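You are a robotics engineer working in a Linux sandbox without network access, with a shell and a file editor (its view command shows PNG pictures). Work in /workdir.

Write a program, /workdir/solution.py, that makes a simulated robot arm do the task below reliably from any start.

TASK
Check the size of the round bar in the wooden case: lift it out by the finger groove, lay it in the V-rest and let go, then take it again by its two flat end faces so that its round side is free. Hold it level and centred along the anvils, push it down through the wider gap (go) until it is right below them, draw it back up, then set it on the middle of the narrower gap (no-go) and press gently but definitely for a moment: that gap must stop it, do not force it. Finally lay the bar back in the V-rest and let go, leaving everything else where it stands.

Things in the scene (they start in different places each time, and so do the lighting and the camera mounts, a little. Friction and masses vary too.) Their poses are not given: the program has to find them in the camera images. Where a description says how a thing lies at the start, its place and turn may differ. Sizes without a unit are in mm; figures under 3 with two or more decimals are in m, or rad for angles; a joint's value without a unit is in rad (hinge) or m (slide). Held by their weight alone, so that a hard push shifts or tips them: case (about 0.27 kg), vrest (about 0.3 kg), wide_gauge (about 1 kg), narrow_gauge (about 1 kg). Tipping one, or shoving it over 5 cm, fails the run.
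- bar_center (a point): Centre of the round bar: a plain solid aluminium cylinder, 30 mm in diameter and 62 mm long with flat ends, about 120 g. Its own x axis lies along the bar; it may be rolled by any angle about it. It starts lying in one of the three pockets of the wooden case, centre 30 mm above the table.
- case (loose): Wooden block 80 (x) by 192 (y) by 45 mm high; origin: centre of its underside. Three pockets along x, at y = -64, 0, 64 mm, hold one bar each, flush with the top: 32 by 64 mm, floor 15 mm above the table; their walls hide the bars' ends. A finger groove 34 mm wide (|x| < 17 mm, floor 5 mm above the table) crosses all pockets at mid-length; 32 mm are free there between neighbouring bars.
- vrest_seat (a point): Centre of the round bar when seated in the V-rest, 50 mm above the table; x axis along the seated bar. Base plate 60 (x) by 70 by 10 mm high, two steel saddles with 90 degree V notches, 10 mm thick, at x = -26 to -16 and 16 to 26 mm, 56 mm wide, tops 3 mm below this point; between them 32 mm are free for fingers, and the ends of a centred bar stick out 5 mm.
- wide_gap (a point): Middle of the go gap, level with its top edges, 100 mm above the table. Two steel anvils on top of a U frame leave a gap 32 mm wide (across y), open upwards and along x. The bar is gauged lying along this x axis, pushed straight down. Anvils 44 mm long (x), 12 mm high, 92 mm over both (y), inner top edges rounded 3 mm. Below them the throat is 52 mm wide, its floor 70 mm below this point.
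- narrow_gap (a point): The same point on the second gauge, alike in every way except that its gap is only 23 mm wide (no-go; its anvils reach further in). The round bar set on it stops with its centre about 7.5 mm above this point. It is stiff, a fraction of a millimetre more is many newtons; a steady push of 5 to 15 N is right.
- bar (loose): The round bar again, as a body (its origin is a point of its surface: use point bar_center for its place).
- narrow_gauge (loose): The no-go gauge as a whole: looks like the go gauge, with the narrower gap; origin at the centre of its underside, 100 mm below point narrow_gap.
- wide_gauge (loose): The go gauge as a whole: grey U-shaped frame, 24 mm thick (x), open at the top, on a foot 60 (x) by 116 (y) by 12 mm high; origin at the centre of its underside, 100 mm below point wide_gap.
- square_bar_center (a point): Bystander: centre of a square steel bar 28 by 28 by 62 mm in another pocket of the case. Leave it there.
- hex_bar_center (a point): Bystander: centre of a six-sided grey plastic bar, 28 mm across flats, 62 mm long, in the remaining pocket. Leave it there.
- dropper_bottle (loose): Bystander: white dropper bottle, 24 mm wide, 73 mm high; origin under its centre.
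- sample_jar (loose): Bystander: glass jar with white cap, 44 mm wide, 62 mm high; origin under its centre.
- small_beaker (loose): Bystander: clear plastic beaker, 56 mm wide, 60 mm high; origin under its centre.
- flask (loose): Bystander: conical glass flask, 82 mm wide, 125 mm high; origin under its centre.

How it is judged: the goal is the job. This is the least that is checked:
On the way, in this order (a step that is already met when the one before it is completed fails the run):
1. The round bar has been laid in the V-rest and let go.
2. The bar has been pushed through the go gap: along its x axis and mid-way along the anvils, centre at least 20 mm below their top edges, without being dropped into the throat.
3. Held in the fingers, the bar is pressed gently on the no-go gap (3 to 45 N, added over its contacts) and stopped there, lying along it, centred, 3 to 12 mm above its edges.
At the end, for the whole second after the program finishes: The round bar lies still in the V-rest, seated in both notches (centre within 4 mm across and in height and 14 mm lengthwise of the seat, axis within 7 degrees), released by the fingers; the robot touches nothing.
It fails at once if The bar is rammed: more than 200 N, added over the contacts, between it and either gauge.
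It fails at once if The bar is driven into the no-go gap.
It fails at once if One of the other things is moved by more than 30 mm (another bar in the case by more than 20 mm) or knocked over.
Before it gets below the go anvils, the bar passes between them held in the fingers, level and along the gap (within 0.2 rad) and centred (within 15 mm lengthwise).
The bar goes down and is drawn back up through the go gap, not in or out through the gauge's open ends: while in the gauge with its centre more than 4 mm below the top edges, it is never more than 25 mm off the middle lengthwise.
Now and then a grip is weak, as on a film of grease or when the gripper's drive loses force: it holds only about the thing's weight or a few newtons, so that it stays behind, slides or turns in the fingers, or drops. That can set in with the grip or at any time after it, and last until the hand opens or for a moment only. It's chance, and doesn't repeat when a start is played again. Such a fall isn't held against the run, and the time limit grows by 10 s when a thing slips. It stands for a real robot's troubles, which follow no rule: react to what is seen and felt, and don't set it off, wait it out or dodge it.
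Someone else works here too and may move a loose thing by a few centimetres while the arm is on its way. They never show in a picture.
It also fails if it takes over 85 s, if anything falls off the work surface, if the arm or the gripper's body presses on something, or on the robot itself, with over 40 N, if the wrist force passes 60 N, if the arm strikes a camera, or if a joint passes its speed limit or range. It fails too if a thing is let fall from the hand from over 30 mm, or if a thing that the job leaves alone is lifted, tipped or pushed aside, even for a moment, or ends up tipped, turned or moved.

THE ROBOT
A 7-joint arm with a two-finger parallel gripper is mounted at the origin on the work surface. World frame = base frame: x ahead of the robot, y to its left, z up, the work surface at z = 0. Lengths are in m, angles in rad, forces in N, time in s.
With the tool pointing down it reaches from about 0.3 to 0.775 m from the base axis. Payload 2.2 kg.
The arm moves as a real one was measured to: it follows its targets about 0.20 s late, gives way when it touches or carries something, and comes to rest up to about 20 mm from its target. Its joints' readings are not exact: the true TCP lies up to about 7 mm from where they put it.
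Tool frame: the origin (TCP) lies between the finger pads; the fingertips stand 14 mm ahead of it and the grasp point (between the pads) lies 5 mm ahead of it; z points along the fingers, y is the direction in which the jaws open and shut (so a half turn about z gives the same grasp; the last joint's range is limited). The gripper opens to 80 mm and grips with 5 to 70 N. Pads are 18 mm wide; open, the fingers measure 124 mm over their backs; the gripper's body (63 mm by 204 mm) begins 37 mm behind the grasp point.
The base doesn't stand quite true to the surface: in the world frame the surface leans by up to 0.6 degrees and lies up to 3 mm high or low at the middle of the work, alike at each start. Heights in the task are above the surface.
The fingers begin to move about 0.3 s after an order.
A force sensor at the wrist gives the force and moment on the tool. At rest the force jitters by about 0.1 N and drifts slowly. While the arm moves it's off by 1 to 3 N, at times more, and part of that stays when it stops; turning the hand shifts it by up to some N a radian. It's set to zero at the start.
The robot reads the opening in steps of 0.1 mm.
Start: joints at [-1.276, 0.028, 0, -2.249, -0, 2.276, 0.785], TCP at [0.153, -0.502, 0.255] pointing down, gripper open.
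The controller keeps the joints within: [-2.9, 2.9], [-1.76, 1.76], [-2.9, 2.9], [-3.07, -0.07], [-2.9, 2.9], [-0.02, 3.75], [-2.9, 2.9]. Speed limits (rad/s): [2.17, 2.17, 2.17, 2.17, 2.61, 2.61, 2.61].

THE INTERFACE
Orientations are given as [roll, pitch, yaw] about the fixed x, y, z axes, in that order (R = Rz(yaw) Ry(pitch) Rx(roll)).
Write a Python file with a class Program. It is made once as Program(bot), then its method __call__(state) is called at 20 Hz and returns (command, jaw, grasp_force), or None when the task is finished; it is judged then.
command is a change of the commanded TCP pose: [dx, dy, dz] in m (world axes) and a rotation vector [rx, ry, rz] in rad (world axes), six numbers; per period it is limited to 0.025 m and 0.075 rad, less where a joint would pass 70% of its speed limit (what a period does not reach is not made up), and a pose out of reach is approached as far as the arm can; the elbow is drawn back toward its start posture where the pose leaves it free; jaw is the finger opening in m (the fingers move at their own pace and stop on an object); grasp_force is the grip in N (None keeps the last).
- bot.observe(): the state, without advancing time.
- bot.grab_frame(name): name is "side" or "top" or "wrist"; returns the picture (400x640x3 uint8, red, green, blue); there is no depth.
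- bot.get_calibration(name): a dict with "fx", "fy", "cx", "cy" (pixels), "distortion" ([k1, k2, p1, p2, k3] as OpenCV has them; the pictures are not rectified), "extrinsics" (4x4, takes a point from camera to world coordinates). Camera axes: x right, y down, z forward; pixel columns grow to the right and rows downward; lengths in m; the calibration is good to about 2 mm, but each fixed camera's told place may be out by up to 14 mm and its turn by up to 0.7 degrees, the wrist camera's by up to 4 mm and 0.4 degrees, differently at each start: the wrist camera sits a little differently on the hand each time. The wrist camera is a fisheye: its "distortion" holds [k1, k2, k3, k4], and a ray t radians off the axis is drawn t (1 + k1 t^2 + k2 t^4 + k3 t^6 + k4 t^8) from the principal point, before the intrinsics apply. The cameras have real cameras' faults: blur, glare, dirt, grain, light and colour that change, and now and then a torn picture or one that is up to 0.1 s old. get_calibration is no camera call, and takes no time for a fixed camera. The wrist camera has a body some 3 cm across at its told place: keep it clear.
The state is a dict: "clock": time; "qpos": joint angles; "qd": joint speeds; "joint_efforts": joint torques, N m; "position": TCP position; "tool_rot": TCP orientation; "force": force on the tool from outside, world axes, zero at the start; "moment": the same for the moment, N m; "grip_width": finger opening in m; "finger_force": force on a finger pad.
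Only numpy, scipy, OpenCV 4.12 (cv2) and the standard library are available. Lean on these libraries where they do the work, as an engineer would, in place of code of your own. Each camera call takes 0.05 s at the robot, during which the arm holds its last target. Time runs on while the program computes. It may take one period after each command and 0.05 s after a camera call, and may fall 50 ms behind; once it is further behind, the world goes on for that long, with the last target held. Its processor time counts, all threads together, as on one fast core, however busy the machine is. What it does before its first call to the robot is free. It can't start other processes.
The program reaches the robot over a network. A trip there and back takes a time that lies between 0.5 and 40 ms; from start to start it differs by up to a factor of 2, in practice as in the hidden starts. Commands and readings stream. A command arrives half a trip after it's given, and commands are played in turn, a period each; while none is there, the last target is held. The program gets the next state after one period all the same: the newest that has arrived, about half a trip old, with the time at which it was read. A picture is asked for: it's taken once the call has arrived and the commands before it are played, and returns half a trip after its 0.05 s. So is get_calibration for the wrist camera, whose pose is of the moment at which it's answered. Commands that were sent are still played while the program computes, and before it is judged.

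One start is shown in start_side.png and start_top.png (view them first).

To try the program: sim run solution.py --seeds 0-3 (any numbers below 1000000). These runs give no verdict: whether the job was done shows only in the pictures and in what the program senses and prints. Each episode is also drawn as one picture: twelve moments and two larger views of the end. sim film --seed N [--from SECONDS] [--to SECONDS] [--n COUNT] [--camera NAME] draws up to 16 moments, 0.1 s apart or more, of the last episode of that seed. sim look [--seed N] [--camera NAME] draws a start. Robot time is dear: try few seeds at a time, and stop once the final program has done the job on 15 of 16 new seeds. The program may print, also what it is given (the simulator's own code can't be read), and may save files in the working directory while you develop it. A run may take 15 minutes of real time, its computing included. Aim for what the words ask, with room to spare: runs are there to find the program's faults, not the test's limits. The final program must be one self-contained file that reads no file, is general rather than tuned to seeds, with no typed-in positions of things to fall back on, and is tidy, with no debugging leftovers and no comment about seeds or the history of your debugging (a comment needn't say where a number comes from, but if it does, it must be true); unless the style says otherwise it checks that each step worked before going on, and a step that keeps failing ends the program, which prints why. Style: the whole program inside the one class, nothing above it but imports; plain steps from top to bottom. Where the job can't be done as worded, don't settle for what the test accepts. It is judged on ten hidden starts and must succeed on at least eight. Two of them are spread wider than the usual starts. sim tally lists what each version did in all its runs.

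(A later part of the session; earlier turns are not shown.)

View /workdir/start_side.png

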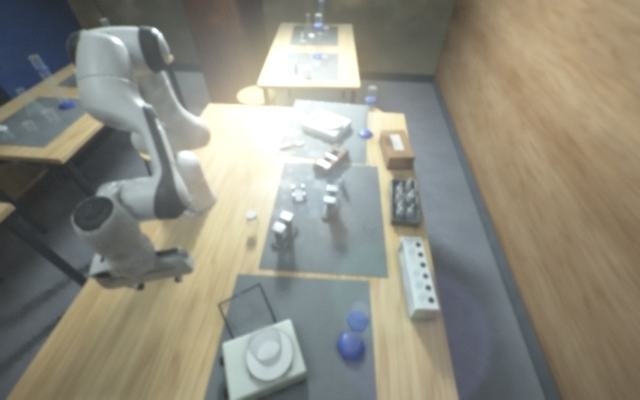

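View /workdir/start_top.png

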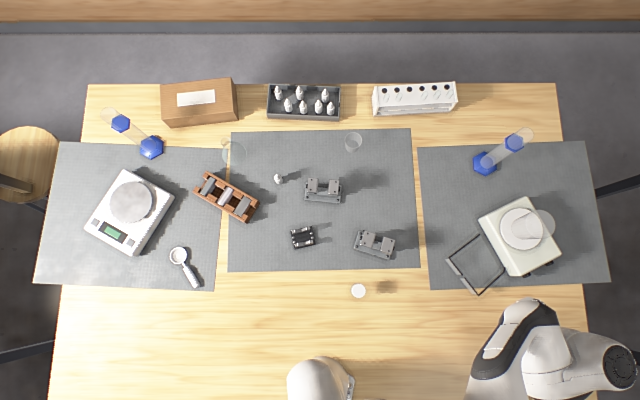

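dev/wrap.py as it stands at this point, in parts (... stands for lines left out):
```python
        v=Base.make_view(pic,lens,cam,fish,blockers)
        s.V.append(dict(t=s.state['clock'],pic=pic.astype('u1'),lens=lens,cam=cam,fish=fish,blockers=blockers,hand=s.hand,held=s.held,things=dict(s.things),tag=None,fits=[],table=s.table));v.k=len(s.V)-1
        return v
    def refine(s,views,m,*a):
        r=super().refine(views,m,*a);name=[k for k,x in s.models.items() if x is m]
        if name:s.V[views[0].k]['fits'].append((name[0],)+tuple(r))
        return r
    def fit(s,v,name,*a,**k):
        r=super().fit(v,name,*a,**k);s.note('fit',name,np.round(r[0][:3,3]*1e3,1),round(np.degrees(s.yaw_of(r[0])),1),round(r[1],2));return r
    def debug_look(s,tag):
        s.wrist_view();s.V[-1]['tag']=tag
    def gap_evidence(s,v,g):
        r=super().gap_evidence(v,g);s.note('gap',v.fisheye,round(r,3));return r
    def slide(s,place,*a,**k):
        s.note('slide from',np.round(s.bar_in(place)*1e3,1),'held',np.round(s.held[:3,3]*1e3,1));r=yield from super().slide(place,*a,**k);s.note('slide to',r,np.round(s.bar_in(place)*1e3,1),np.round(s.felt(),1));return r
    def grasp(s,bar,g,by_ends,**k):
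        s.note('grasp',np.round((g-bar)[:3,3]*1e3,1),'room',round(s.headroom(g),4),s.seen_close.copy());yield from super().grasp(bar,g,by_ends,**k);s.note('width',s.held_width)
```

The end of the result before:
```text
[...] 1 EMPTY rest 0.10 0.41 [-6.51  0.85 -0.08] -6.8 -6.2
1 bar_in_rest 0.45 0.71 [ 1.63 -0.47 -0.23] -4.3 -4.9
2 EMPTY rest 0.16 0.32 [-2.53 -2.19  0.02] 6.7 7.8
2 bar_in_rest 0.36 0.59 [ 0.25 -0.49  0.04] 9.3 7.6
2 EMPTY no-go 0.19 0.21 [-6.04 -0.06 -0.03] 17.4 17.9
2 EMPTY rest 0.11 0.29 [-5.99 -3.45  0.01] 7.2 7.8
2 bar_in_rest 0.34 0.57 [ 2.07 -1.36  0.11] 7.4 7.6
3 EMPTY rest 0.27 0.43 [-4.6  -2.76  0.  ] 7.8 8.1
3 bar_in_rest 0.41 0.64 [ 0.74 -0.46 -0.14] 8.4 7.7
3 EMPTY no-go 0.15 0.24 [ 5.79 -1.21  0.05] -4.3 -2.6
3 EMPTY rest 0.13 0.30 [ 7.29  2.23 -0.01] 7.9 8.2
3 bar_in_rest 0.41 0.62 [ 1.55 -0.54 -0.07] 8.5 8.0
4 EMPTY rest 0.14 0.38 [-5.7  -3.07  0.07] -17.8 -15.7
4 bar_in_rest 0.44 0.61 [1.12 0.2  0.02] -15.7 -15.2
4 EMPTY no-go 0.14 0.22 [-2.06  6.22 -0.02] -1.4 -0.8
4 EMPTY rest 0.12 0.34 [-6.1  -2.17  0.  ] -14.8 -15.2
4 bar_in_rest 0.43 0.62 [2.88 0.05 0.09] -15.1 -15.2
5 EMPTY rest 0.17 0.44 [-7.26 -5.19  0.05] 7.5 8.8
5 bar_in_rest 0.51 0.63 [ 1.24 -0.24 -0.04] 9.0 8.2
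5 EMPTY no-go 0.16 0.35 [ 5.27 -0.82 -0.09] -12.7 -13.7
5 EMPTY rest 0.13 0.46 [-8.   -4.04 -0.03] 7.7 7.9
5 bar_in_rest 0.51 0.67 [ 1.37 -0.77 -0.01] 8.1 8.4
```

```bash
cd /workdir; python3 - <<'E'
import pickle,numpy as np
np.set_printoptions(precision=2,suppress=True,linewidth=200)
V,L,E=pickle.load(open('data/r2.pkl','rb'))
for l in L:
    if 39.9<l[0]['clock']<42.6:print('%.2f'%l[0]['clock'],l[2][:3,3]*1e3,l[4],'%.1f %.1f %.1f'%(l[6],l[0]['grip_width']*1e3,l[0]['finger_force']))
for s in range(6):
    V,L,E=pickle.load(open(f'data/r{s}.pkl','rb'));f=np.array([[l[0]['finger_force'],l[0]['grip_width']*1e3] for l in L if l[5] is not None]);print(s,f.min(0),f.max(0))
E
sim film --seed 2 --from 39.5 --to 42.5 --n 8 --camera wrist
```

```text
39.91 [ 564.26 -386.84  116.67] [-0.38  0.38 -0.16] 0.0 61.9 32.5
39.96 [ 564.24 -386.85  115.94] [-0.43  0.29  0.37] 0.0 61.9 32.5
40.01 [ 564.45 -387.11  115.51] [-0.34 -0.07  0.57] 0.0 61.9 32.5
40.06 [ 564.52 -387.37  115.17] [-0.29 -0.32  0.61] 0.0 61.9 32.5
40.11 [ 564.56 -387.63  114.83] [-0.1  -0.33  0.54] 0.0 61.9 32.5
40.16 [ 564.62 -387.87  114.49] [ 0.09 -0.72  0.84] 0.0 61.9 32.5
40.21 [ 564.65 -387.95  114.36] [-0.36 -0.23  1.57] 0.0 61.9 32.5
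40.26 [ 564.63 -387.96  114.34] [-0.56  0.05  2.1 ] 0.0 61.9 32.5
40.31 [ 564.65 -387.96  114.36] [-0.59  0.27  2.33] 0.0 61.9 32.5
40.36 [ 564.66 -387.94  114.35] [-0.66  0.41  2.49] 0.0 61.9 32.5
40.41 [ 564.64 -387.95  114.35] [-0.67  0.48  2.61] 1.0 61.9 32.5
40.46 [ 564.62 -387.96  114.33] [-0.65  0.56  2.71] 1.9 61.9 32.5
40.51 [ 564.64 -387.93  114.32] [-0.66  0.54  2.79] 2.8 61.9 32.5
40.56 [ 564.65 -387.95  114.34] [-0.67  0.52  2.83] 3.8 61.9 32.5
40.61 [ 564.63 -387.95  114.33] [-0.74  0.55  2.85] 4.7 61.9 32.5
40.66 [ 564.62 -387.94  114.33] [-0.69  0.6   2.79] 5.6 61.9 32.5
40.71 [ 564.58 -387.92  114.26] [-0.47  0.47  3.12] 6.5 61.9 32.5
40.76 [ 564.59 -387.86  114.25] [-0.19  0.37  3.46] 7.3 61.9 32.5
40.81 [ 564.54 -387.89  114.19] [0.11 0.3  3.86] 8.1 61.9 32.5
40.86 [ 564.47 -387.87  114.  ] [0.58 0.05 4.23] 8.8 61.9 32.5
40.91 [ 564.4  -387.84  113.73] [1.2  0.14 4.33] 9.5 61.9 32.5
40.96 [ 564.27 -387.69  113.14] [1.71 0.22 4.3 ] 10.2 61.9 32.5
41.01 [ 564.02 -387.56  112.28] [1.75 0.19 4.58] 10.9 61.9 32.5
41.06 [ 563.97 -387.49  112.03] [0.82 0.41 6.69] 11.2 61.6 60.0
41.11 [ 563.96 -387.5   112.03] [0.41 0.47 7.68] 11.4 61.6 60.0
41.16 [ 563.96 -387.52  112.04] [0.25 0.51 8.24] 11.5 61.6 60.0
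41.21 [ 563.95 -387.49  112.01] [0.18 0.46 8.51] 11.6 61.6 60.0
41.26 [ 563.95 -387.49  112.02] [0.23 0.45 8.7 ] 11.7 61.6 60.0
41.31 [ 563.96 -387.51  112.04] [0.22 0.46 8.78] 11.7 61.6 60.0
41.36 [ 563.94 -387.5   112.02] [0.19 0.46 8.79] 11.7 61.6 60.0
41.41 [ 563.96 -387.5   112.03] [0.2  0.44 8.8 ] 11.7 61.6 60.0
41.46 [ 563.96 -387.48  112.03] [0.23 0.46 8.77] 11.8 61.6 60.0
41.51 [ 563.96 -387.5   112.03] [0.26 0.48 8.81] 11.8 61.6 60.0
41.56 [ 563.94 -387.5   112.02] [0.25 0.44 8.8 ] 11.8 61.6 60.0
41.61 [ 563.94 -387.49  112.01] [0.23 0.48 8.77] 11.9 61.6 60.0
41.66 [ 563.96 -387.47  112.02] [0.2  0.47 8.78] 11.9 61.6 60.0
41.71 [ 563.97 -387.47  112.  ] [0.19 0.49 8.83] 11.9 61.6 60.0
41.76 [ 563.97 -387.48  112.02] [0.25 0.47 8.86] 12.0 61.6 60.0
41.81 [ 563.95 -387.51  112.03] [0.27 0.41 8.84] 12.0 61.6 60.0
41.86 [ 563.97 -387.5   112.05] [0.2  0.44 8.88] 0.0 61.6 60.0
41.91 [ 563.97 -387.48  112.02] [0.19 0.42 8.92] 0.0 61.6 60.0
41.96 [ 563.98 -387.49  112.07] [0.28 0.35 8.65] 0.0 61.6 60.0
42.01 [ 564.17 -387.62  112.71] [0.07 0.06 4.4 ] 0.0 61.6 60.0
42.06 [ 564.35 -387.84  113.59] [-0.16  0.28  2.1 ] 0.0 61.6 60.0
42.11 [ 564.68 -388.07  115.09] [-0.21  0.48  0.74] 0.0 61.6 60.0
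42.16 [ 564.92 -388.19  117.4 ] [-0.05  0.27  0.05] 0.0 61.6 60.0
42.21 [ 565.02 -388.23  120.5 ] [ 0.31  0.16 -0.33] 0.0 61.6 60.0
42.26 [ 565.08 -388.27  124.52] [ 0.58 -0.21 -0.18] 0.0 61.6 60.0
42.31 [ 565.1  -388.27  129.28] [ 0.41 -0.08  0.14] 0.0 61.6 60.0
42.36 [ 565.11 -388.25  134.57] [ 0.62 -0.24  0.32] 0.0 61.6 60.0
42.41 [ 565.12 -388.2   146.99] [ 0.44 -0.31  0.19] 0.0 61.6 60.0
42.52 [ 565.23 -388.26  151.43] [ 0.42 -0.09  0.52] 0.0 61.6 60.0
42.58 [ 565.3  -388.31  154.73] [0.23 0.12 0.64] 0.0 61.6 60.0
0 [59.94 28.97] [60.   61.61]
1 [59.56 28.97] [60.   61.74]
2 [32.48 28.97] [60.   61.88]
3 [59.92 28.97] [60.   61.61]
4 [59.93 28.97] [60.   61.61]
5 [59.98 28.97] [60.01 61.2 ]
picture: /workdir/pics/part_0_2.png
```

```bash
cd /workdir; python3 - <<'E'
import pickle,numpy as np
np.set_printoptions(precision=2,suppress=True,linewidth=200)
V,L,E=pickle.load(open('data/r2.pkl','rb'));last=None
for l in L:
    k=(round(l[0]['finger_force']),l[5] is not None)
    if k!=last:print('%.2f'%l[0]['clock'],k,'%.1f'%(l[0]['grip_width']*1e3),l[2][:3,3]*1e3)
    last=k
E
wc -l dev/main.py dev/vision.py solution.py; sim tally | tail -20
```

```text
0.00 (0, False) 80.5 [ 151.88 -500.12  246.37]
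9.07 (1, False) 29.9 [605.49 345.13  35.03]
9.12 (60, False) 29.0 [605.51 345.1   35.02]
9.28 (60, True) 29.0 [605.53 345.12  35.08]
16.73 (60, False) 29.0 [465.36  -5.92  55.11]
17.08 (0, False) 30.2 [465.4   -5.79  55.09]
23.48 (60, False) 61.7 [467.14  -7.14  56.73]
23.62 (60, True) 61.6 [467.14  -7.16  56.73]
23.68 (44, True) 61.7 [467.16  -7.17  56.74]
23.73 (34, True) 61.7 [467.13  -7.17  56.72]
23.77 (33, True) 61.9 [467.18  -7.18  56.79]
23.82 (32, True) 61.9 [467.23  -7.21  56.95]
41.06 (60, True) 61.6 [ 563.97 -387.49  112.03]
48.24 (60, False) 61.6 [467.43  -7.34  54.83]
48.59 (0, False) 62.8 [467.64  -7.4   54.82]
  526 dev/main.py
  242 dev/vision.py
  776 solution.py
 1544 total
version 1, dev/collect.py: 3 runs, on seeds 0-2; peak wrist force 1 N, highest fall 0 mm, largest shift of a thing to be left alone 0 mm
version 2, dev/snap.py: 24 runs, on seeds 0-23; peak wrist force 0 N, highest fall 0 mm, largest shift of a thing to be left alone 0 mm
version 3, dev/servo.py: 1 runs, on seeds 3; peak wrist force 8 N, highest fall 0 mm, largest shift of a thing to be left alone 0 mm
version 4, dev/collect2.py: 6 runs, on seeds 0-5; peak wrist force 2 N, highest fall 0 mm, largest shift of a thing to be left alone 0 mm
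version 5, dev/logged.py: 2 runs, on seeds 0,5; peak wrist force 0 N, highest fall 0 mm, largest shift of a thing to be left alone 0 mm
version 6, dev/logged.py: 6 runs, on seeds 0-5; peak wrist force 9 N, highest fall 0 mm, largest shift of a thing to be left alone 1 mm
The program as it stands hasn't run.
```

```bash
cd /workdir; python3 - <<'E'
s=open('dev/main.py').read()
a=s.index("    class Setback");b=s.index("    def calibrate_wrist_camera")
s=s[:a]+'''    class Setback(Exception):
        """A step did not work out and is to be tried again."""

    class Stuck(Exception):
        """Going on would do harm."""

    def __init__(self, bot):
        self.bot = bot
        self.build_models()
        self.hand_in_tool = self.pose((0, 0, 0.005), roll=np.pi)
        self.read(bot.observe())

        self.target = self.hand
        self.commanded = self.pose(self.START_TCP, roll=np.pi, yaw=self.START_YAW) @ self.hand_in_tool
        self.recent_targets = [self.hand] * 6
        self.trim, self.sliding = np.zeros(6), np.zeros(7)
        self.force, self.force_zero, self.push = np.zeros(3), np.zeros(3), 0.0
        self.jaw = 0.08

        self.lens = self.mount = self.first_top_view = None
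        self.things = {}            # poses of "case", "rest", "go" and "no-go"
        self.seen_close = set()     # those of them that the wrist camera has located
        self.table = 0.0            # the table's height as the arm measures it
        self.bar_profiles = []
        self.bar_place = "case"     # one of the things, "hand" or "lost"
        self.bar_seen = None        # the bar's pose, if it has just been seen in that place
        self.held = None            # the bar's pose in the hand
        self.held_by_ends, self.held_width, self.grip_sure = False, 0.0, False
        self.steps = self.job()

    def __call__(self, state):
        self.read(state)
        self.force += 0.5 * (np.asarray(state["force"]) - self.force)
        return next(self.steps, None)

    # ------------------------------------------------------------------ the job

    def job(self):
        steps = (("look over the table", self.survey),
                 ("lay the bar in the V-rest", self.lay_and_check),
                 ("pass the go gap", self.check_go),
                 ("press on the no-go gap", self.check_no_go),
                 ("lay the bar back in the V-rest", self.lay_and_check))
        for name, step in steps:
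            for _ in range(self.ATTEMPTS):
                try:
                    yield from step()
                    self.say(f"done: {name}")
                    break
                except self.Setback as why:
                    self.say(f"setback: {why}")
                    self.bar_seen = None
                    self.halt()
                except self.Stuck as why:
                    self.say(f"stopping: {why}")
                    return
            else:
                self.say(f"stopping: could not {name} in {self.ATTEMPTS} attempts")
                return

    def say(self, text):
        print(f"{self.state['clock']:5.1f} s  {text}")

    def survey(self):
        yield from self.tick()
        self.calibrate_wrist_camera()
        view = self.first_top_view = self.top_view()
        self.things = {}
        for names in (["case"], ["rest"], ["go", "no-go"]):
            model, fits = self.models[names[-1]], []
            for score, T in self.search_table(view, model):
                if all(np.linalg.norm((T - other)[:2, 3]) > 0.07 for other in self.things.values()):
                    T, match = self.refine([view], model, T, T, [0.02, 0.02, 0.0005, 0.001, 0.001, 0.2])
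                    fits.append((score + match, T))
            fits = sorted(fits, key=lambda fit: -fit[0])[:len(names)]
            if len(fits) < len(names) or fits[-1][0] < 0.7:
                raise self.Setback(f"the top camera does not show the {names[-1]}")
            poses = [T for _, T in fits]
            if len(poses) == 2:
                poses.sort(key=lambda T: -self.gap_evidence(view, T))
            self.things.update(zip(names, poses))
        self.bar_profiles = [self.profiles(view)]

    def lay_and_check(self):
        if self.held is None and self.bar_place != "rest":
            yield from self.take_bar()
        if self.held is not None:
            yield from self.lay_in_rest()
        yield from self.look_at_seat()
        if abs(self.apply(np.linalg.inv(self.things["rest"]), self.bar_seen[:3, 3])[0]) > 0.008:
            yield from self.take_from_seat()
            raise self.Setback("the bar lay too far along the V-rest")

    def check_go(self):
        yield from self.hold_by_ends(must_be_sure=True)
        gap = yield from self.line_up_with_gap("go")
        if not self.grip_sure:
            raise self.Setback("the grip is too weak to enter the go gap")
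        yield from self.slide(gap, -0.030 - self.bar_in(gap)[2], 0.025, 8.0)
        yield from self.wait(0.2)
        deepest = self.hand
        yield from self.draw_out(gap)
        self.check_grip()
        if (gap - deepest @ self.held)[2, 3] < 0.026:
            raise self.Setback("the bar did not get below the go anvils")

    def check_no_go(self):
        yield from self.hold_by_ends(must_be_sure=False)
        gap = yield from self.line_up_with_gap("no-go")
        touched = yield from self.slide(gap, 0.002 - self.bar_in(gap)[2], 0.014, 2.5)
        pressed = touched and (yield from self.press(gap))
        if self.bar_in(gap)[2] > 0.012:
            yield from self.rise(self.target[2, 3] + 0.03)
            raise self.Setback("the bar met something above the no-go gap")
        if not pressed or not self.grip_sure:
            yield from self.let_go("no-go")
        if not pressed:
            raise self.Setback("the bar gave way in the fingers on the no-go gap")

    def press(self, gap):
        """Press the bar on the gap. True if it bore the force steadily without sinking."""
        steady, touch = 0, self.bar_in(gap)[2]
        for _ in range(60):
            shortfall = self.PRESS_FORCE - self.felt()[2]
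            self.push = np.clip(self.push + 0.15 * shortfall, 0, 2 * self.PRESS_FORCE)
            self.give_way(gap[:3, 1])
            yield from self.tick()
            steady = steady + 1 if abs(shortfall) < 3 else 0
            if steady == 18 or self.bar_in(gap)[2] < 0.002:
                break
        self.grip_sure &= touch - self.bar_in(gap)[2] < 0.003
        self.halt()
        return steady == 18

    # ------------------------------------------------------------------ taking the bar

    def hold_by_ends(self, must_be_sure):
        for _ in range(self.ATTEMPTS):
            if self.held is None:
                yield from self.take_bar()
            if self.held_by_ends and (self.grip_sure or not must_be_sure):
                return
            self.say("laying the bar in the V-rest to take it afresh")
            yield from self.lay_in_rest()
        raise self.Setback("there is no firm grip on the bar's ends")

    def take_bar(self):
        if self.bar_place == "lost":
            yield from self.find_lost_bar()
        if self.bar_place == "lost":
            yield from self.take_loose()
        elif self.bar_place == "case":
            yield from self.take_from_case()
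        else:
            yield from self.take_from_seat()

    def take_from_case(self):
        self.jaw = 0.044
        view = yield from self.look_at("case", self.grasp_yaw(self.things["case"], 0), 0.04, 0.16)
        self.table = self.things["case"][2, 3] - self.models["case"].height
        if len(self.bar_profiles) == 1:
            self.bar_profiles.append(self.profiles(view))

        # At an end pocket the hand leans, so that its end beyond the case passes over the bottles.
        bar = self.seat("case")
        yaw = self.grasp_yaw(bar, 0)
        lean = 0.1 * self.round_pocket() * np.sign(np.cos(yaw - self.yaw_of(bar)))
        yield from self.move(self.pose(bar[:3, 3] + [0, 0, 0.052], roll=lean, yaw=yaw))
        yield from self.settle()
        self.locate("case", 0.04)
        first, bar = bar, self.seat("case")
        if np.linalg.norm((bar - first)[:2, 3]) > 0.007:
            raise self.Setback("the case has been moved")
        self.table = bar[2, 3] - self.models["case"].height
        yield from self.reach_down(self.pose(bar[:3, 3] + [0, 0, 0.002], roll=lean, yaw=self.grasp_yaw(bar, 0)))
        yield from self.close_on(bar, by_ends=False)
        yield from self.move(self.raised(self.target, 0.035), speed=0.05)

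    def take_from_seat(self):
        """Take the bar by its end faces from the V-rest, or from a gauge in which it was left."""
        name = self.bar_place
        if self.bar_seen is None:
            yield from self.look_at_seat()
        bar, place = self.bar_seen, self.things[name]

        # Next to anvils the fingers take the end faces higher up, so that the hand's body stays above them.
        options = [self.pose(bar[:3, 3] + [0, 0, up], yaw=self.grasp_yaw(bar, np.pi / 2))
                   for up in {"rest": (0.003, 0.016), "no-go": (0.003,), "go": (0.021,)}[name]]
        grasp = next((option for option in options if self.clearance(option) > 0.002), options[-1])
        yield from self.move(self.raised(grasp, 0.045))
        yield from self.confirm(name)
        yield from self.reach_down(grasp)
        if name == "go":
            yield from self.slide(place, -0.005, 0.008, 2.0)
        yield from self.close_on(bar, by_ends=True)
        if name == "go":
            yield from self.move(self.raised(self.target, 0.005), speed=0.02)
            yield from self.move(self.raised(self.hand_for(place), -0.045), speed=0.02)
            yield from self.draw_out(place)
        else:
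            yield from self.move(self.raised(self.target, 0.03), speed=0.06)
        self.check_grip(expect_shift=name == "go")

    def take_loose(self):
        """Take the bar from where it fell, with the grasp that stays clearest of the things round it."""
        bar, options = self.bar_seen, []
        self.jaw = 0.08
        for by_ends, rolls in ((True, (0, 0.3, -0.3, 0.6, -0.6)), (False, (0, 0.15, -0.15, 0.3, -0.3))):
            for roll in rolls:
                turn = np.pi / 2 * by_ends
                level = self.pose(bar[:3, 3], roll=roll, yaw=self.grasp_yaw(bar, turn) + turn)
                grasp = level @ self.pose((0, 0, 0.002), yaw=-turn)
                opening = 0.08 if by_ends else 0.056
                room = min(self.clearance(grasp, opening, self.things), 0.008)
                options.append((room - 0.004 * abs(roll) - 0.1 * by_ends * max(abs(bar[2, 0]) - 0.1, 0),
                                room, grasp, opening, by_ends))
        _, room, grasp, self.jaw, by_ends = max(options, key=lambda option: option[0])
        if room < -0.003:
            raise self.Stuck("the bar has fallen where the hand has no room to take it")
        above = grasp @ self.pose((0, 0, (self.table + 0.13 - grasp[2, 3]) / grasp[2, 2]))
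        yield from self.move(above)
        yield from self.move(grasp @ self.pose((0, 0, 0.035)), speed=0.12)
        yield from self.reach_down(grasp)
        yield from self.close_on(bar, by_ends)
        yield from self.move(above, speed=0.1)
        self.check_grip(expect_shift=True)

    def reach_down(self, grasp):
        self.force_zero = self.force.copy()
        yield from self.move(grasp, speed=0.06, guard=7.0)
        yield from self.settle(0.001)

    def close_on(self, bar, by_ends):
        width = self.LENGTH if by_ends else 2 * self.RADIUS
        opening, self.jaw, self.bar_seen = self.jaw, width - 0.008, None
        yield from self.wait_for_fingers()
        found = self.state["grip_width"]
        if not -0.002 < found - width < 0.002:
            self.jaw, self.bar_place = opening, "lost"
            yield from self.wait_for_fingers()
            raise self.Setback(f"the fingers closed to {found * 1000:.1f} mm, which is not the round bar")

        # Closing centres the bar between the pads and turns it square to them.
        bar = np.linalg.inv(self.hand) @ bar
        pitch = 0.0 if by_ends else -np.arctan(bar[2, 0] / bar[0, 0])
        self.held = self.pose(bar[:3, 3] * [1, 0, 1], pitch=pitch, yaw=np.pi / 2 * by_ends)
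        self.held_by_ends, self.held_width, self.grip_sure, self.bar_place = by_ends, found, True, "hand"

    # ------------------------------------------------------------------ placing the bar

    def lay_in_rest(self):
        yaw = self.grasp_yaw(self.things["rest"], self.yaw_of(self.held))
        yield from self.look_at("rest", yaw, 0.05, 0.13 - self.held[2, 3])
        self.check_grip()
        seat = self.things["rest"]

        # Held by its side the bar may roll with the hand, which lifts one end of the hand's body over a gauge.
        rolls = [0.0] if self.held_by_ends else sorted(np.arange(-0.28, 0.29, 0.02), key=abs)
        down = max((self.hand_for(seat, roll) for roll in rolls), key=lambda hand: min(self.clearance(hand), 0.004))
        yield from self.move(self.raised(down, 0.045))
        yield from self.confirm("rest")
        self.force_zero = self.force.copy()
        yield from self.move(self.raised(down, 0.009), speed=0.08, guard=7.0)
        yield from self.settle(0.001)
        self.force_zero = self.force.copy()

        # In a weak grip the bar stays in the notches and slides up between the pads with hardly any force.
        touched = yield from self.slide(seat, -0.015, 0.014, 2.2)
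        height = self.bar_in(seat)[2]
        if height > 0.006 and self.clearance(self.hand) > 0.003:
            raise self.Setback("the bar met something above the V-rest's seat")
        if touched and self.grip_sure and abs(height) < 0.004:
            self.table = seat[2, 3] + height - self.models["rest"].height
        yield from self.let_go("rest")

    def let_go(self, place):
        self.held, self.jaw, self.bar_place = None, self.held_width + 0.013, place
        yield from self.wait_for_fingers()
        if self.state["grip_width"] < self.held_width + 0.006:
            raise self.Stuck("the fingers do not open")
        yield from self.move(self.raised(self.target, 0.035), speed=0.08)

    def line_up_with_gap(self, name):
        """Bring the bar level over a gauge's gap, and return the gap's pose."""
        for _ in range(2):
            yaw = self.grasp_yaw(self.things[name], np.pi / 2)
            view = yield from self.look_at(name, yaw, 0.052, 0.143 - self.held[2, 3])
            if (self.gap_evidence(view, self.things[name]) > 0) == (name == "go"):
                break
            self.things["go"], self.things["no-go"] = self.things["no-go"], self.things["go"]
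            self.seen_close -= {name}
        else:
            raise self.Setback(f"neither gauge shows the {name} gap")
        self.check_grip()
        gap = self.things[name]
        yield from self.move(self.raised(self.hand_for(gap), 0.024), speed=0.12)
        yield from self.confirm(name)
        yield from self.settle(0.0006)
        self.force_zero = self.force.copy()
        return gap

    def draw_out(self, gap):
        """Draw the bar straight up through the go gap, backing off and centring again if it catches."""
        for _ in range(3):
            if not (yield from self.slide(gap, 0.022 - self.bar_in(gap)[2], 0.03, 5.0)):
                return
            yield from self.move(self.raised(self.hand_for(gap), self.bar_in(gap)[2] - 0.002))
        raise self.Stuck("the bar catches in the go gap")

    def seat(self, name):
        """Where the bar comes to lie in a thing."""
        offset = {"case": (0, 0.064 * self.round_pocket(), 0), "rest": (0, 0, 0),
                  "go": (0, 0, -0.055), "no-go": (0, 0, 0.0075)}[name]
        return self.things[name] @ self.pose(offset)

    def seat_under(self, bar):
        """The thing that a bar falling from that pose is likely to land in, or "lost"."""
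        for name in self.things:
            along, across, above = self.apply(np.linalg.inv(self.seat(name)), bar[:3, 3])
            if abs(along) < 0.012 and abs(across) < 0.012 and above < (0.1 if name == "go" else 0.06):
                return name
        return "lost"

    def hand_for(self, place, roll=0.0):
        """The hand pose that lays the held bar level at a place, along its x axis and rolled about it."""
        turn = self.yaw_of(self.held)
        bar = self.pose(place[:3, 3], roll=roll, yaw=self.grasp_yaw(place, turn) + turn)
        return bar @ np.linalg.inv(self.held)

    def bar_in(self, place):
        """The held bar's centre in the frame of a place."""
        return (np.linalg.inv(place) @ self.hand @ self.held)[:3, 3]

    def grasp_yaw(self, place, turn):
        """The hand's yaw at that turn from a place's x axis: the nearer of the two that the last joint allows."""
        def cost(yaw):
            last_joint = abs(np.pi / 4 + np.arctan2(place[1, 3], place[0, 3]) - yaw)
            way = abs((yaw - self.yaw_of(self.target) + np.pi) % (2 * np.pi) - np.pi)
            return way + 0.5 * last_joint + 10 * (last_joint > 2.6)
        return min(self.yaw_of(place) - turn + np.pi * np.arange(-2, 3), key=cost)

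    def clearance(self, hand, opening=0.075, names=("go", "no-go")):
        """How far the hand's body, camera and fingers stay from the tops of these things, coming down to that pose."""
        finger = opening / 2 + 0.011
        parts = np.array([(0, 0, 0.032, 0.102, self.BODY_HEIGHT), (0.069, 0, 0.02, 0.02, 0.062),
                          (0, finger, 0.011, 0.011, -0.009), (0, -finger, 0.011, 0.011, -0.009)])
        spread = np.stack(np.meshgrid(np.linspace(0, 1, 7), np.linspace(0, 1, 9), [1]), -1).reshape(-1, 1, 3)
        room = np.inf
        for name in names:
            model, T = self.models[name], self.things[name]
            tops = model.boxes[:, 0] + spread * (model.boxes[:, 1] - model.boxes[:, 0])
            T = self.pose((*T[:2, 3], self.table + model.height + 0.001), yaw=self.yaw_of(T))
            tops = self.apply(np.linalg.inv(hand) @ T, tops).reshape(-1, 1, 3)
            doubt = 0.005 if name in self.seen_close else 0.03
            beside = (np.abs(tops[..., :2] - parts[:, :2]) - parts[:, 2:4]).max(2) - doubt
            room = min(room, np.maximum(beside, parts[:, 4] - tops[..., 2]).min())
        return room

    # ------------------------------------------------------------------ looking

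'''+s[b:]
a=s.index("    def top_view");b=s.index("    def gap_evidence")
s=s[:a]+'''    def top_view(self):
        lens = self.bot.get_calibration("top")
        picture = np.median([self.bot.grab_frame("top") for _ in range(3)], axis=0).astype(np.uint8)
        return self.make_view(picture, lens, lens["extrinsics"], False)

    def wrist_view(self, bar_blocks=True):
        picture = self.bot.grab_frame("wrist")
        self.read(self.bot.observe())
        pad = self.state["grip_width"] / 2
        parts = np.array([[(-0.032, -0.104, self.BODY_HEIGHT), (0.022, 0.104, 0.12)],
                          [(-0.014, pad, -0.01), (0.009, pad + 0.02, self.BODY_HEIGHT)],
                          [(-0.014, -pad - 0.02, -0.01), (0.009, -pad, self.BODY_HEIGHT)]])
        corners = np.array([(0.032, 0.015, 0.007), (0.032, 0.012, 0.012), (0.032, 0.007, 0.015)])
        blockers = [(self.hand, parts if bar_blocks or self.held is None else parts[:1])]
        if bar_blocks and self.bar_place not in ("case", "lost"):
            bar = self.seat(self.bar_place) if self.held is None else self.hand @ self.held
            blockers.append((bar, np.stack([-corners, corners], 1)))
        return self.make_view(picture, self.lens, self.hand @ self.mount, True, blockers)

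    def search_table(self, view, model):
        return self.search(view, model, self.pose((0.53, 0, model.height)), (0.27, 0.5),
                           np.arange(-np.pi / 2, np.pi / 2, 0.09), 0.0025, 6)

    def fit(self, views, name, reach):
        """A thing's pose near where it was last seen, and how well it matches."""
        model, last = self.models[name], self.things[name]
        guess = self.pose((*last[:2, 3], self.table + model.height), yaw=self.yaw_of(last))
        turns = np.arange(-0.4, 0.41, 0.05) if reach > 0.02 else np.arange(-0.1, 0.11, 0.02)
        score, T = self.search(views[-1], model, guess, reach, turns, 0.0015 if reach > 0.02 else 0.001)[0]
        height, lean = {"case": (0.006, 0.006), "rest": (0.0005, 0.002)}.get(name, (0.003, 0.006))
        T, match = self.refine(views, model, T, T, [0.02, 0.02, height, lean, lean, 0.2])
        return self.pose(T[:3, 3], yaw=self.yaw_of(T)), score + match

    def locate(self, name, reach):
        """Update a thing's pose from two wrist pictures that agree, and return the last view."""
        earlier_view = earlier = None
        for _ in range(5):
            view = self.wrist_view()
            T, match = self.fit([view], name, reach)
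            if match < 0.62:
                continue
            self.things[name] = T
            if earlier is not None and np.all(np.abs(self.difference(T, earlier)) < [0.002] * 3 + [0.06] * 3):
                self.things[name] = self.fit([earlier_view, view], name, 0.004)[0]
                self.seen_close.add(name)
                return view
            earlier_view, earlier = view, T
        raise self.Setback(f"the wrist camera does not show the {name}")

    def look_at(self, name, yaw, back, height):
        """Travel to stand back from a thing, so that the camera is over it, and locate it."""
        for _ in range(2):
            before = self.things[name]
            yield from self.travel(self.pose((*before[:2, 3], self.table + height), yaw=yaw) @ self.pose((-back, 0, 0)))
            view = self.locate(name, 0.065)
            if np.linalg.norm((self.things[name] - before)[:2, 3]) < (0.015 if "go" in name else 0.03):
                break
        if name == "rest":
            self.locate_neighbours(view, self.pose(self.things[name][:3, 3], yaw=yaw), ("go", "no-go"))
        return view

    def locate_neighbours(self, view, hand, names):
        """Update the poses of those things that would be near the hand at that pose, if the view shows them."""
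        for name in names:
            if self.clearance(hand, names=[name]) < 0.03:
                T, match = self.fit([view], name, 0.04)
                if match > 0.85:
                    self.things[name] = T
                    self.seen_close.add(name)

    def confirm(self, name):
        """Make sure, just before going down, that nobody has moved a thing since it was located."""
        yield from self.settle()
        for _ in range(2):
            T, match = self.fit([self.wrist_view()], name, 0.045)
            if match < 0.75 or np.linalg.norm((T - self.things[name])[:2, 3]) < 0.007:
                return
        self.things[name] = T
        raise self.Setback(f"the {name} has been moved")

    def look_at_seat(self):
        """Locate the bar in the V-rest or the gauge where it should lie."""
        name, self.jaw = self.bar_place, 0.075
        back, height = (0.045, 0.125) if name == "rest" else (0.066, 0.15)
        yield from self.look_at(name, self.grasp_yaw(self.things[name], np.pi / 2), back, height)
        for _ in range(3):
            bar, match = self.fit_seated_bar(self.wrist_view(bar_blocks=False), name)
            if match > 0.75:
                self.bar_seen = bar
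                return
        self.bar_place = "lost"
        raise self.Setback(f"the bar is not lying in the {name}")

    def fit_seated_bar(self, view, name):
        """The bar's pose in a thing, and how well it matches. Only the go gauge's throat leaves it room across."""
        seat, model = self.seat(name), self.models["bar"]
        room = 0.012 if name == "go" else 0.003
        view = SimpleNamespace(**vars(view))
        view.blockers = view.blockers + [(self.things[name], self.models[name].boxes)] * (name == "go")
        view = self.seen_from(view, seat)
        score, T = self.search(view, model, np.eye(4), (0.016, room), [-0.04, 0, 0.04], 0.001)[0]
        T, match = self.refine([view], model, T, np.eye(4), [0.01, room / 5, 0.0003, 0.003, 0.003, 0.01])
        return seat @ T, score + match

    def check_grip(self, expect_shift=False):
        """See how the bar lies in the fingers. If it has slid or turned, take its new pose and distrust the grip."""
        model, by_ends = self.models["bar"], self.held_by_ends
        sigma = np.array([0.0005, 0.0003, 0.0005, 0.003, 0.003, 0.02] if by_ends else [0.002, 0.0003, 0.001, 0.003, 0.02, 0.003])
        for _ in range(2):
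            view = self.seen_from(self.wrist_view(bar_blocks=False), self.hand)
            T, match = self.refine([view], model, self.held, self.held, sigma)
            if match > 0.55:
                break
        else:
            found = [self.search(view, model, self.pose((0, 0, z), pitch=pitch, yaw=np.pi / 2 * by_ends),
                                 (0.016, 0.001), [0], 0.001)[0]
                     for z in np.arange(-0.022, 0.013, 0.003) for pitch in ([0] if by_ends else np.arange(-0.6, 0.61, 0.2))]
            fits = [self.refine([view], model, guess, guess, 3 * sigma)
                    for _, guess in sorted(found, key=lambda hit: -hit[0])[:3]]
            T, best = max(fits, key=lambda fit: fit[1])
            if best < max(match + 0.1, 0.5):
                return
        change = self.difference(T, self.held)
        shifted = np.linalg.norm(change[:3]) > (0.002 if by_ends else 0.003) or np.linalg.norm(change[3:]) > 0.06
        if shifted and not expect_shift:
            self.say(f"the bar has shifted by {np.linalg.norm(change[:3]) * 1000:.0f} mm in the fingers")
            self.grip_sure = False
        if shifted or by_ends:
            self.held = self.pose(T[:3, 3], pitch=-np.arcsin(T[2, 0]), yaw=self.yaw_of(T))

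    def find_lost_bar(self):
        """Clear the top camera's view, see what has changed since the start, and look there with the wrist camera."""
        self.jaw = 0.08
        yield from self.rise(self.table + self.TRAVEL_HEIGHT)
        yield from self.move(self.pose(np.subtract(self.START_TCP, (0, 0, 0.005)), yaw=self.START_YAW), speed=0.32)
        yield from self.wait(0.3)
        view, first = self.top_view(), self.first_top_view
        change = np.log((view.image + view.floor) / (first.image + first.floor))
        change -= cv2.blur(change, (61, 61))
        view.image = 100 * np.exp(change)
        size = cv2.blur(np.abs(change).mean(2), (7, 7))
        gain = cv2.dilate(cv2.blur(change.max(2), (3, 3)), np.ones((5, 5)))

        candidates = []
        for score, T in self.search_table(view, self.models["bar"]):
            column, row = np.clip(self.project(view, T[:3, 3]).astype(int), 0, np.array(size.shape[::-1]) - 1)
            if np.linalg.norm((T - self.seat("case"))[:2, 3]) > 0.03 or gain[row, column] > 0.15:
                candidates.append((score * min(size[row, column], 0.25) * np.clip(gain[row, column], 0.02, 0.3), T))
        for _, T in sorted(candidates, key=lambda candidate: -candidate[0])[:2]:
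            if (yield from self.look_for_bar(T)):
                return
        self.bar_place = "case"
        raise self.Setback("the bar is nowhere to be seen outside the case")

    def look_for_bar(self, guess):
        """Look from two places for the bar near a guess: in a seat, on the table or on top of a thing."""
        model, views = self.models["bar"], []
        over = self.pose((*guess[:2, 3], self.table + 0.16), yaw=self.grasp_yaw(guess, np.pi / 2))
        for back in (0.06, 0.0):
            yield from self.travel(over @ self.pose((-back, 0, 0)))
            views.append(self.wrist_view())
        self.locate_neighbours(views[0], self.raised(over, -0.145), list(self.things))

        fits = []
        for height in (0.015, 0.027, 0.05, 0.06, 0.107, 0.115):
            level = self.pose((*guess[:2, 3], self.table + height), yaw=self.yaw_of(guess))
            score, T = self.search(views[0], model, level, 0.06, np.arange(-0.35, 0.36, 0.07), 0.0015)[0]
            T, match = self.refine(views, model, T, T, [0.02, 0.02, 0.001, 0.02, 0.02, 0.2])
            along, across, above = self.apply(np.linalg.inv(self.things["case"]), T[:3, 3])
            if abs(along) > 0.03 or abs(across) > 0.09 or above > 0.025:
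                fits.append((score + match, T))
        match, T = max(fits, key=lambda fit: fit[0], default=(0, None))
        if match < 0.7:
            return False
        self.bar_place = self.seat_under(T)
        if self.bar_place != "lost" and abs((T - self.seat(self.bar_place))[2, 3]) > 0.008:
            self.bar_place = "lost"
        self.bar_seen = T if self.bar_place == "lost" else None
        return True

    def seen_from(self, view, frame):
        """The same view with that frame as its world."""
        inverse = np.linalg.inv(frame)
        return SimpleNamespace(**{**vars(view), "camera": inverse @ view.camera,
                                  "blockers": [(inverse @ T, boxes) for T, boxes in view.blockers]})

'''+s[b:]
s=s.replace('''        view = SimpleNamespace(**vars(view))
        view.blockers = view.blockers + [(self.things[name], self.models[name].boxes)] * (name == "go")
''','''        if name == "go":
            view.blockers.append((self.things[name], self.models[name].boxes))
''')
s=s.replace("        self.seen_close = set()\n\n    def top_view","\n    def top_view")
s=s.replace("def profiles(self, view, case):","def profiles(self, view):").replace("        case = self.pose(case[:3, 3], yaw=(self.yaw_of(case) + np.pi / 2) % np.pi - np.pi / 2)\n",'        case = self.things["case"]\n')
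s=s.replace("    TRAVEL_HEIGHT = 0.15\n","    ATTEMPTS = 5\n    START_TCP, START_YAW = (0.153, -0.502, 0.255), -1.276\n    TRAVEL_HEIGHT = 0.147\n")
s=s.replace('''        if self.held is not None and self.state["grip_width"] < self.held_width - 0.004:
            self.held, self.jaw = None, self.held_width + 0.014
            raise self.Setback("the bar slipped from the fingers")
''','''        if self.held is not None:
            self.feel_grip()

    def feel_grip(self):
        if self.state["grip_width"] < self.held_width - 0.004:
            self.bar_place = self.seat_under(self.hand @ self.held)
            self.held, self.jaw = None, self.held_width + 0.013
            raise self.Setback("the bar slipped from the fingers")
        if self.grip_sure and self.state["finger_force"] < 0.75 * self.GRIP_FORCE:
            self.say(f"the grip has weakened to {self.state['finger_force']:.0f} N")
            self.grip_sure = False
''')
a=s.index("    def travel(");b=s.index("    def give_way")
s=s[:a]+'''    def travel(self, goal):
        """Go to a pose, over the top of everything if it is far off."""
        height = goal[2, 3]
        if np.linalg.norm((goal - self.target)[:2, 3]) > 0.08:
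            safe = self.table + self.TRAVEL_HEIGHT - (0 if self.held is None else self.held[2, 3])
            yield from self.rise(safe)
            yield from self.move(self.raised(goal, max(safe - height, 0)))
        yield from self.rise(height)
        if np.abs(goal - self.target).max() > 1e-4:
            yield from self.move(goal)
        yield from self.settle()

'''+s[b:]
a=s.index("    def slide(")
s=s[:a]+'''    def slide(self, place, distance, speed, stop_force):
        """Move straight up or down, giving way across a place's x axis. True if a force stops the hand first."""
        count = max(1, round(abs(distance) / speed / self.PERIOD))
        for period in range(count + 5):
            self.target = self.raised(self.target, distance / count * (period < count))
            self.give_way(place[:3, 1])
            yield from self.tick()
            if -np.sign(distance) * self.felt()[2] > stop_force:
                self.halt()
                return True
        return False
'''
open('dev/main.py','w').write(s)
s=open('dev/vision.py').read()
s=s.replace("(0, 0, 0, 12, 44, 30)], 100)","(0, 0, 0, 12, 44, 30), (0, 0, 0, 29, 57, 11)], 100)")
open('dev/vision.py','w').write(s)

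s=open('dev/wrap.py').read()
a=s.index("    def refine");s=s[:a]+'''    def refine(s,views,m,*a):
        r=super().refine(views,m,*a);name=[k for k,x in s.models.items() if x is m]
        if name:s.V[views[0].k]['fits'].append((name[0],)+tuple(r)+(views[0].camera,))
        return r
    def fit(s,v,name,reach):
        r=super().fit(v,name,reach);s.note('fit',name,reach,np.round(r[0][:3,3]*1e3,1),round(np.degrees(s.yaw_of(r[0])),1),round(r[1],2));return r
    def fit_seated_bar(s,v,name):
        r=super().fit_seated_bar(v,name);s.note('seated',name,np.round(s.apply(np.linalg.inv(s.seat(name)),r[0][:3,3])*1e3,1),round(r[1],2));return r
    def check_grip(s,**k):
        super().check_grip(**k);s.V[-1]['tag']='grip';s.note('grip',np.round(s.held[:3,3]*1e3,1),np.round(Rotation.from_matrix(s.held[:3,:3]).as_euler('xyz'),3),[round(f[2],2) for f in s.V[-1]['fits']])
    def look_for_bar(s,g):
        r=yield from super().look_for_bar(g);s.note('look_for',np.round(g[:3,3]*1e3),r,s.bar_place,None if s.bar_seen is None else np.round(s.bar_seen[:3,3]*1e3),[(round(f[1][2,3]-s.table,3),round(f[2],2)) for f in s.V[-2]['fits'] if f[0]=='bar']);return r
    def gap_evidence(s,v,g):
        r=super().gap_evidence(v,g);s.note('gap',v.fisheye,round(r,3));return r
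    def slide(s,place,*a,**k):
        n=len(s.L);r=yield from super().slide(place,*a,**k);s.note('slide to',r,None if s.held is None else np.round(s.bar_in(place)*1e3,1),'Fmax',np.round(np.abs([l[4] for l in s.L[n:]]).max(0),1));return r
    def reach_down(s,g):
        s.note('reach','room',round(s.clearance(g),4),s.seen_close.copy());yield from super().reach_down(g)
    def tick(s):
        d=DROP.get(s.key) if hasattr(s,'key') else None
        if d and s.held is not None and not getattr(s,'dropped',0) and eval(d):
            s.dropped=1;print('INDUCED DROP',s.state['clock'],np.round(s.hand[:3,3],3))
        if 0<getattr(s,'dropped',0)<6:
            s.dropped+=1
            for c in super().tick(): yield c[0],s.held_width+.004,c[2]
        else: yield from super().tick()
    def top_view(s):
        v=super().top_view();s.key='%06d'%(abs(v.camera[0,3])*1e6);return v
    def rel(s,n): return s.bar_in(s.things[n])*1e3
DROP={}
'''
open('dev/wrap.py','w').write(s)
E
sed -i 's#cat solution.py dev/wrap.py > dev/logged.py#cat solution.py dev/wrap.py > dev/logged.py; [ -n "$2" ] \&\& cat $2 >> dev/logged.py#' dev/go.sh
dev/go.sh 6-9; python3 dev/show.py 6
```

```text
seed 6: ran (80.04 s, 2.04 s of it while the program computed)
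  peaks : {'wrist_N': 7.62, 'joint_speed': 0.54}
      0.0 s  done: look over the table
      9.8 s  the grip has weakened to 33 N
     21.8 s  done: lay the bar in the V-rest
     25.8 s  the bar has shifted by 3 mm in the fingers
     25.8 s  laying the bar in the V-rest to take it afresh
     39.0 s  the bar has shifted by 2 mm in the fingers
     39.0 s  laying the bar in the V-rest to take it afresh
     60.8 s  done: pass the go gap
     68.6 s  done: press on the no-go gap
     78.6 s  done: lay the bar back in the V-rest
seed 7: ran (68.66 s, 1.88 s of it while the program computed)
  peaks : {'wrist_N': 7.68, 'joint_speed': 0.48}
      0.0 s  done: look over the table
     22.2 s  done: lay the bar in the V-rest
     26.1 s  the bar has shifted by 2 mm in the fingers
     26.1 s  laying the bar in the V-rest to take it afresh
     28.3 s  the bar has shifted by 5 mm in the fingers
     48.8 s  done: pass the go gap
     57.3 s  done: press on the no-go gap
     67.3 s  done: lay the bar back in the V-rest
seed 8: ran (86.24 s, 2.92 s of it while the program computed)
  peaks : {'wrist_N': 4.12, 'joint_speed': 0.53}; upsets: ['vrest was moved 16 mm at 12.8 s']
      0.0 s  done: look over the table
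     22.9 s  done: lay the bar in the V-rest
     29.7 s  the bar has shifted by 3 mm in the fingers
     31.3 s  setback: the grip is too weak to enter the go gap
     31.3 s  laying the bar in the V-rest to take it afresh
     47.3 s  the bar has shifted by 2 mm in the fingers
     48.9 s  setback: the grip is too weak to enter the go gap
     48.9 s  laying the bar in the V-rest to take it afresh
     64.5 s  the bar has shifted by 2 mm in the fingers
     66.2 s  setback: the grip is too weak to enter the go gap
     66.2 s  laying the bar in the V-rest to take it afresh
     75.1 s  setback: the wrist camera does not show the rest
     83.2 s  the bar has shifted by 2 mm in the fingers
     84.9 s  setback: the grip is too weak to enter the go gap
     84.9 s  stopping: could not pass the go gap in 5 attempts
seed 9: stopped at 85.00 s: out of time (85.0 s, 2.87 s of it while the program computed)
  peaks : {'wrist_N': 4.78, 'joint_speed': 0.46}; upsets: ['vrest was moved 22 mm at 12.6 s']
      0.0 s  done: look over the table
     24.1 s  done: lay the bar in the V-rest
     28.7 s  the bar has shifted by 2 mm in the fingers
     28.7 s  laying the bar in the V-rest to take it afresh
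     42.0 s  the bar has shifted by 2 mm in the fingers
     42.0 s  laying the bar in the V-rest to take it afresh
     55.2 s  the bar has shifted by 3 mm in the fingers
     55.2 s  laying the bar in the V-rest to take it afresh
     68.5 s  the bar has shifted by 3 mm in the fingers
     68.5 s  laying the bar in the V-rest to take it afresh
4 run
0.0 gap False -0.051
0.0 gap False 0.037
5.4 fit case 0.065 [575.8 247.1  35.4] -31.5 1.02
5.5 fit case 0.065 [576.2 246.8  35.4] -31.8 1.07
5.5 fit case 0.004 [576.  246.9  35.5] -31.7 1.01
7.3 fit case 0.04 [575.  247.   34.2] -32.0 0.98
7.4 fit case 0.04 [575.2 246.7  34.7] -32.0 0.97
7.4 fit case 0.004 [575.2 247.   34.3] -32.0 0.91
7.4 reach room 0.0541 {'case'}
13.7 fit rest 0.065 [464.9  33.4  54.3] -13.2 0.85
13.8 fit rest 0.065 [465.   33.3  54.3] -13.2 0.85
13.8 fit rest 0.004 [465.   33.4  54.3] -13.2 0.8
13.9 grip [-0.2 -0.  -1.8] [ 0. -0.  0.] [0.56]
15.1 fit rest 0.045 [464.5  34.   54.3] -13.5 0.99
17.2 slide to True [1.  0.9 0.6] Fmax [0.5 0.7 2.1]
21.6 fit rest 0.065 [465.1  32.6  54.2] -13.5 1.03
21.6 fit rest 0.065 [465.1  31.3  54.2] -14.2 1.1
21.6 fit rest 0.004 [465.1  31.2  54.2] -14.3 0.96
21.8 seated rest [2.4 0.5 0. ] 1.01
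22.9 fit rest 0.045 [464.6  33.8  54.3] -16.4 1.02
22.9 reach room 0.0646 {'case', 'rest'}
25.8 grip [ 1.7  0.1 -1.3] [-0.    -0.     1.578] [0.44, 0.69, 0.48, 0.42]
27.7 fit rest 0.065 [465.7  32.3  54.3] -13.0 0.91
27.8 fit rest 0.065 [465.3  31.6  54.2] -15.2 0.92
27.8 fit rest 0.004 [465.4  31.6  54.1] -14.9 0.82
28.0 grip [ 1.6  0.1 -1.4] [0.    0.    1.578] [0.77]
29.4 fit rest 0.045 [464.2  32.7  54.4] -15.2 0.96
31.4 slide to True [0.9 1.7 1.8] Fmax [0.4 1.1 1.5]
34.7 fit rest 0.065 [465.   32.1  54.2] -14.8 1.03
34.7 fit rest 0.065 [465.2  31.   54.4] -14.3 1.0
34.7 fit rest 0.004 [465.1  31.2  54.3] -14.6 0.96
34.9 seated rest [3.  0.8 0. ] 1.1
36.0 fit rest 0.045 [465.5  34.3  54.3] -15.2 1.09
36.0 reach room 0.0632 {'case', 'rest'}
39.0 grip [ 1.2  0.1 -1.1] [-0.000e+00  1.000e-03  1.585e+00] [0.46, 0.62, 0.61, 0.46]
40.8 fit rest 0.065 [465.9  31.2  54.2] -14.2 0.95
40.9 fit rest 0.065 [465.8  31.   54.3] -14.3 0.94
40.9 fit rest 0.004 [465.8  31.1  54.1] -14.1 0.85
41.0 grip [ 1.2  0.1 -1.5] [0.000e+00 1.000e-03 1.577e+00] [0.75]
42.5 fit rest 0.045 [464.5  34.3  54.3] -15.8 1.01
44.5 slide to True [0.8 1.7 1.7] Fmax [0.2 1.1 1.6]
47.4 fit rest 0.065 [464.8  31.   54.4] -14.7 0.93
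47.4 fit rest 0.065 [465.3  31.5  54.3] -14.7 1.01
47.4 fit rest 0.004 [465.   31.1  54.5] -14.8 0.96
47.6 seated rest [ 3.4  1.  -0. ] 1.01
48.7 fit rest 0.045 [463.9  33.8  54.3] -16.9 1.04
48.7 reach room 0.0625 {'case', 'rest'}
51.6 grip [ 0.8  0.2 -1.5] [ 0.   -0.    1.59] [0.54, 0.68, 0.42, 0.45]
54.6 fit go 0.065 [ 512.7 -265.6  105.8] -18.4 1.2
54.7 fit go 0.065 [ 512.8 -265.7  105.4] -18.3 1.31
54.7 fit go 0.004 [ 512.7 -265.6  105.5] -18.4 1.22
54.7 gap True 0.188
54.9 grip [ 0.9  0.1 -1.8] [-0.    -0.     1.583] [0.72]
55.9 fit go 0.045 [ 512.7 -264.8  105. ] -18.1 1.05
58.6 slide to False [ -0.9  -0.1 -29.1] Fmax [0.7 1.  0.5]
60.7 slide to False [ 1.1 -0.3 21.7] Fmax [0.8 1.3 1.1]
60.8 grip [ 0.9  0.1 -1.8] [ 0.    -0.     1.577] [0.71]
63.6 fit no-go 0.065 [720.3  52.2 105.1] 0.9 1.04
63.7 fit no-go 0.065 [720.1  52.1 105. ] 0.8 1.07
63.7 fit no-go 0.004 [720.2  52.2 104.9] 0.8 1.18
63.7 gap True -0.126
63.8 grip [ 0.8  0.1 -2. ] [ 0.    -0.     1.579] [0.72]
65.2 fit no-go 0.045 [719.2  53.  105.4] 0.8 1.08
67.1 slide to True [0.4 0.7 7.5] Fmax [0.7 1.  2.4]
71.5 fit rest 0.065 [466.   30.1  54.3] -14.1 0.93
71.6 fit rest 0.065 [466.   31.5  54.3] -15.9 0.94
71.6 fit rest 0.004 [465.9  30.3  54.3] -14.1 0.83
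71.8 grip [ 0.8  0.1 -1.9] [ 0.    -0.     1.576] [0.76]
73.2 fit rest 0.045 [464.1  32.2  54.3] -15.3 1.01
75.2 slide to True [1.5 0.7 1.4] Fmax [0.3 0.9 1.6]
78.4 fit rest 0.065 [465.3  29.1  55.6] -13.8 0.94
78.5 fit rest 0.065 [465.2  29.2  55.6] -13.9 1.05
78.5 fit rest 0.004 [465.4  29.3  55.5] -14.3 0.98
78.6 seated rest [ 3.6  0.8 -0. ] 1.0
```

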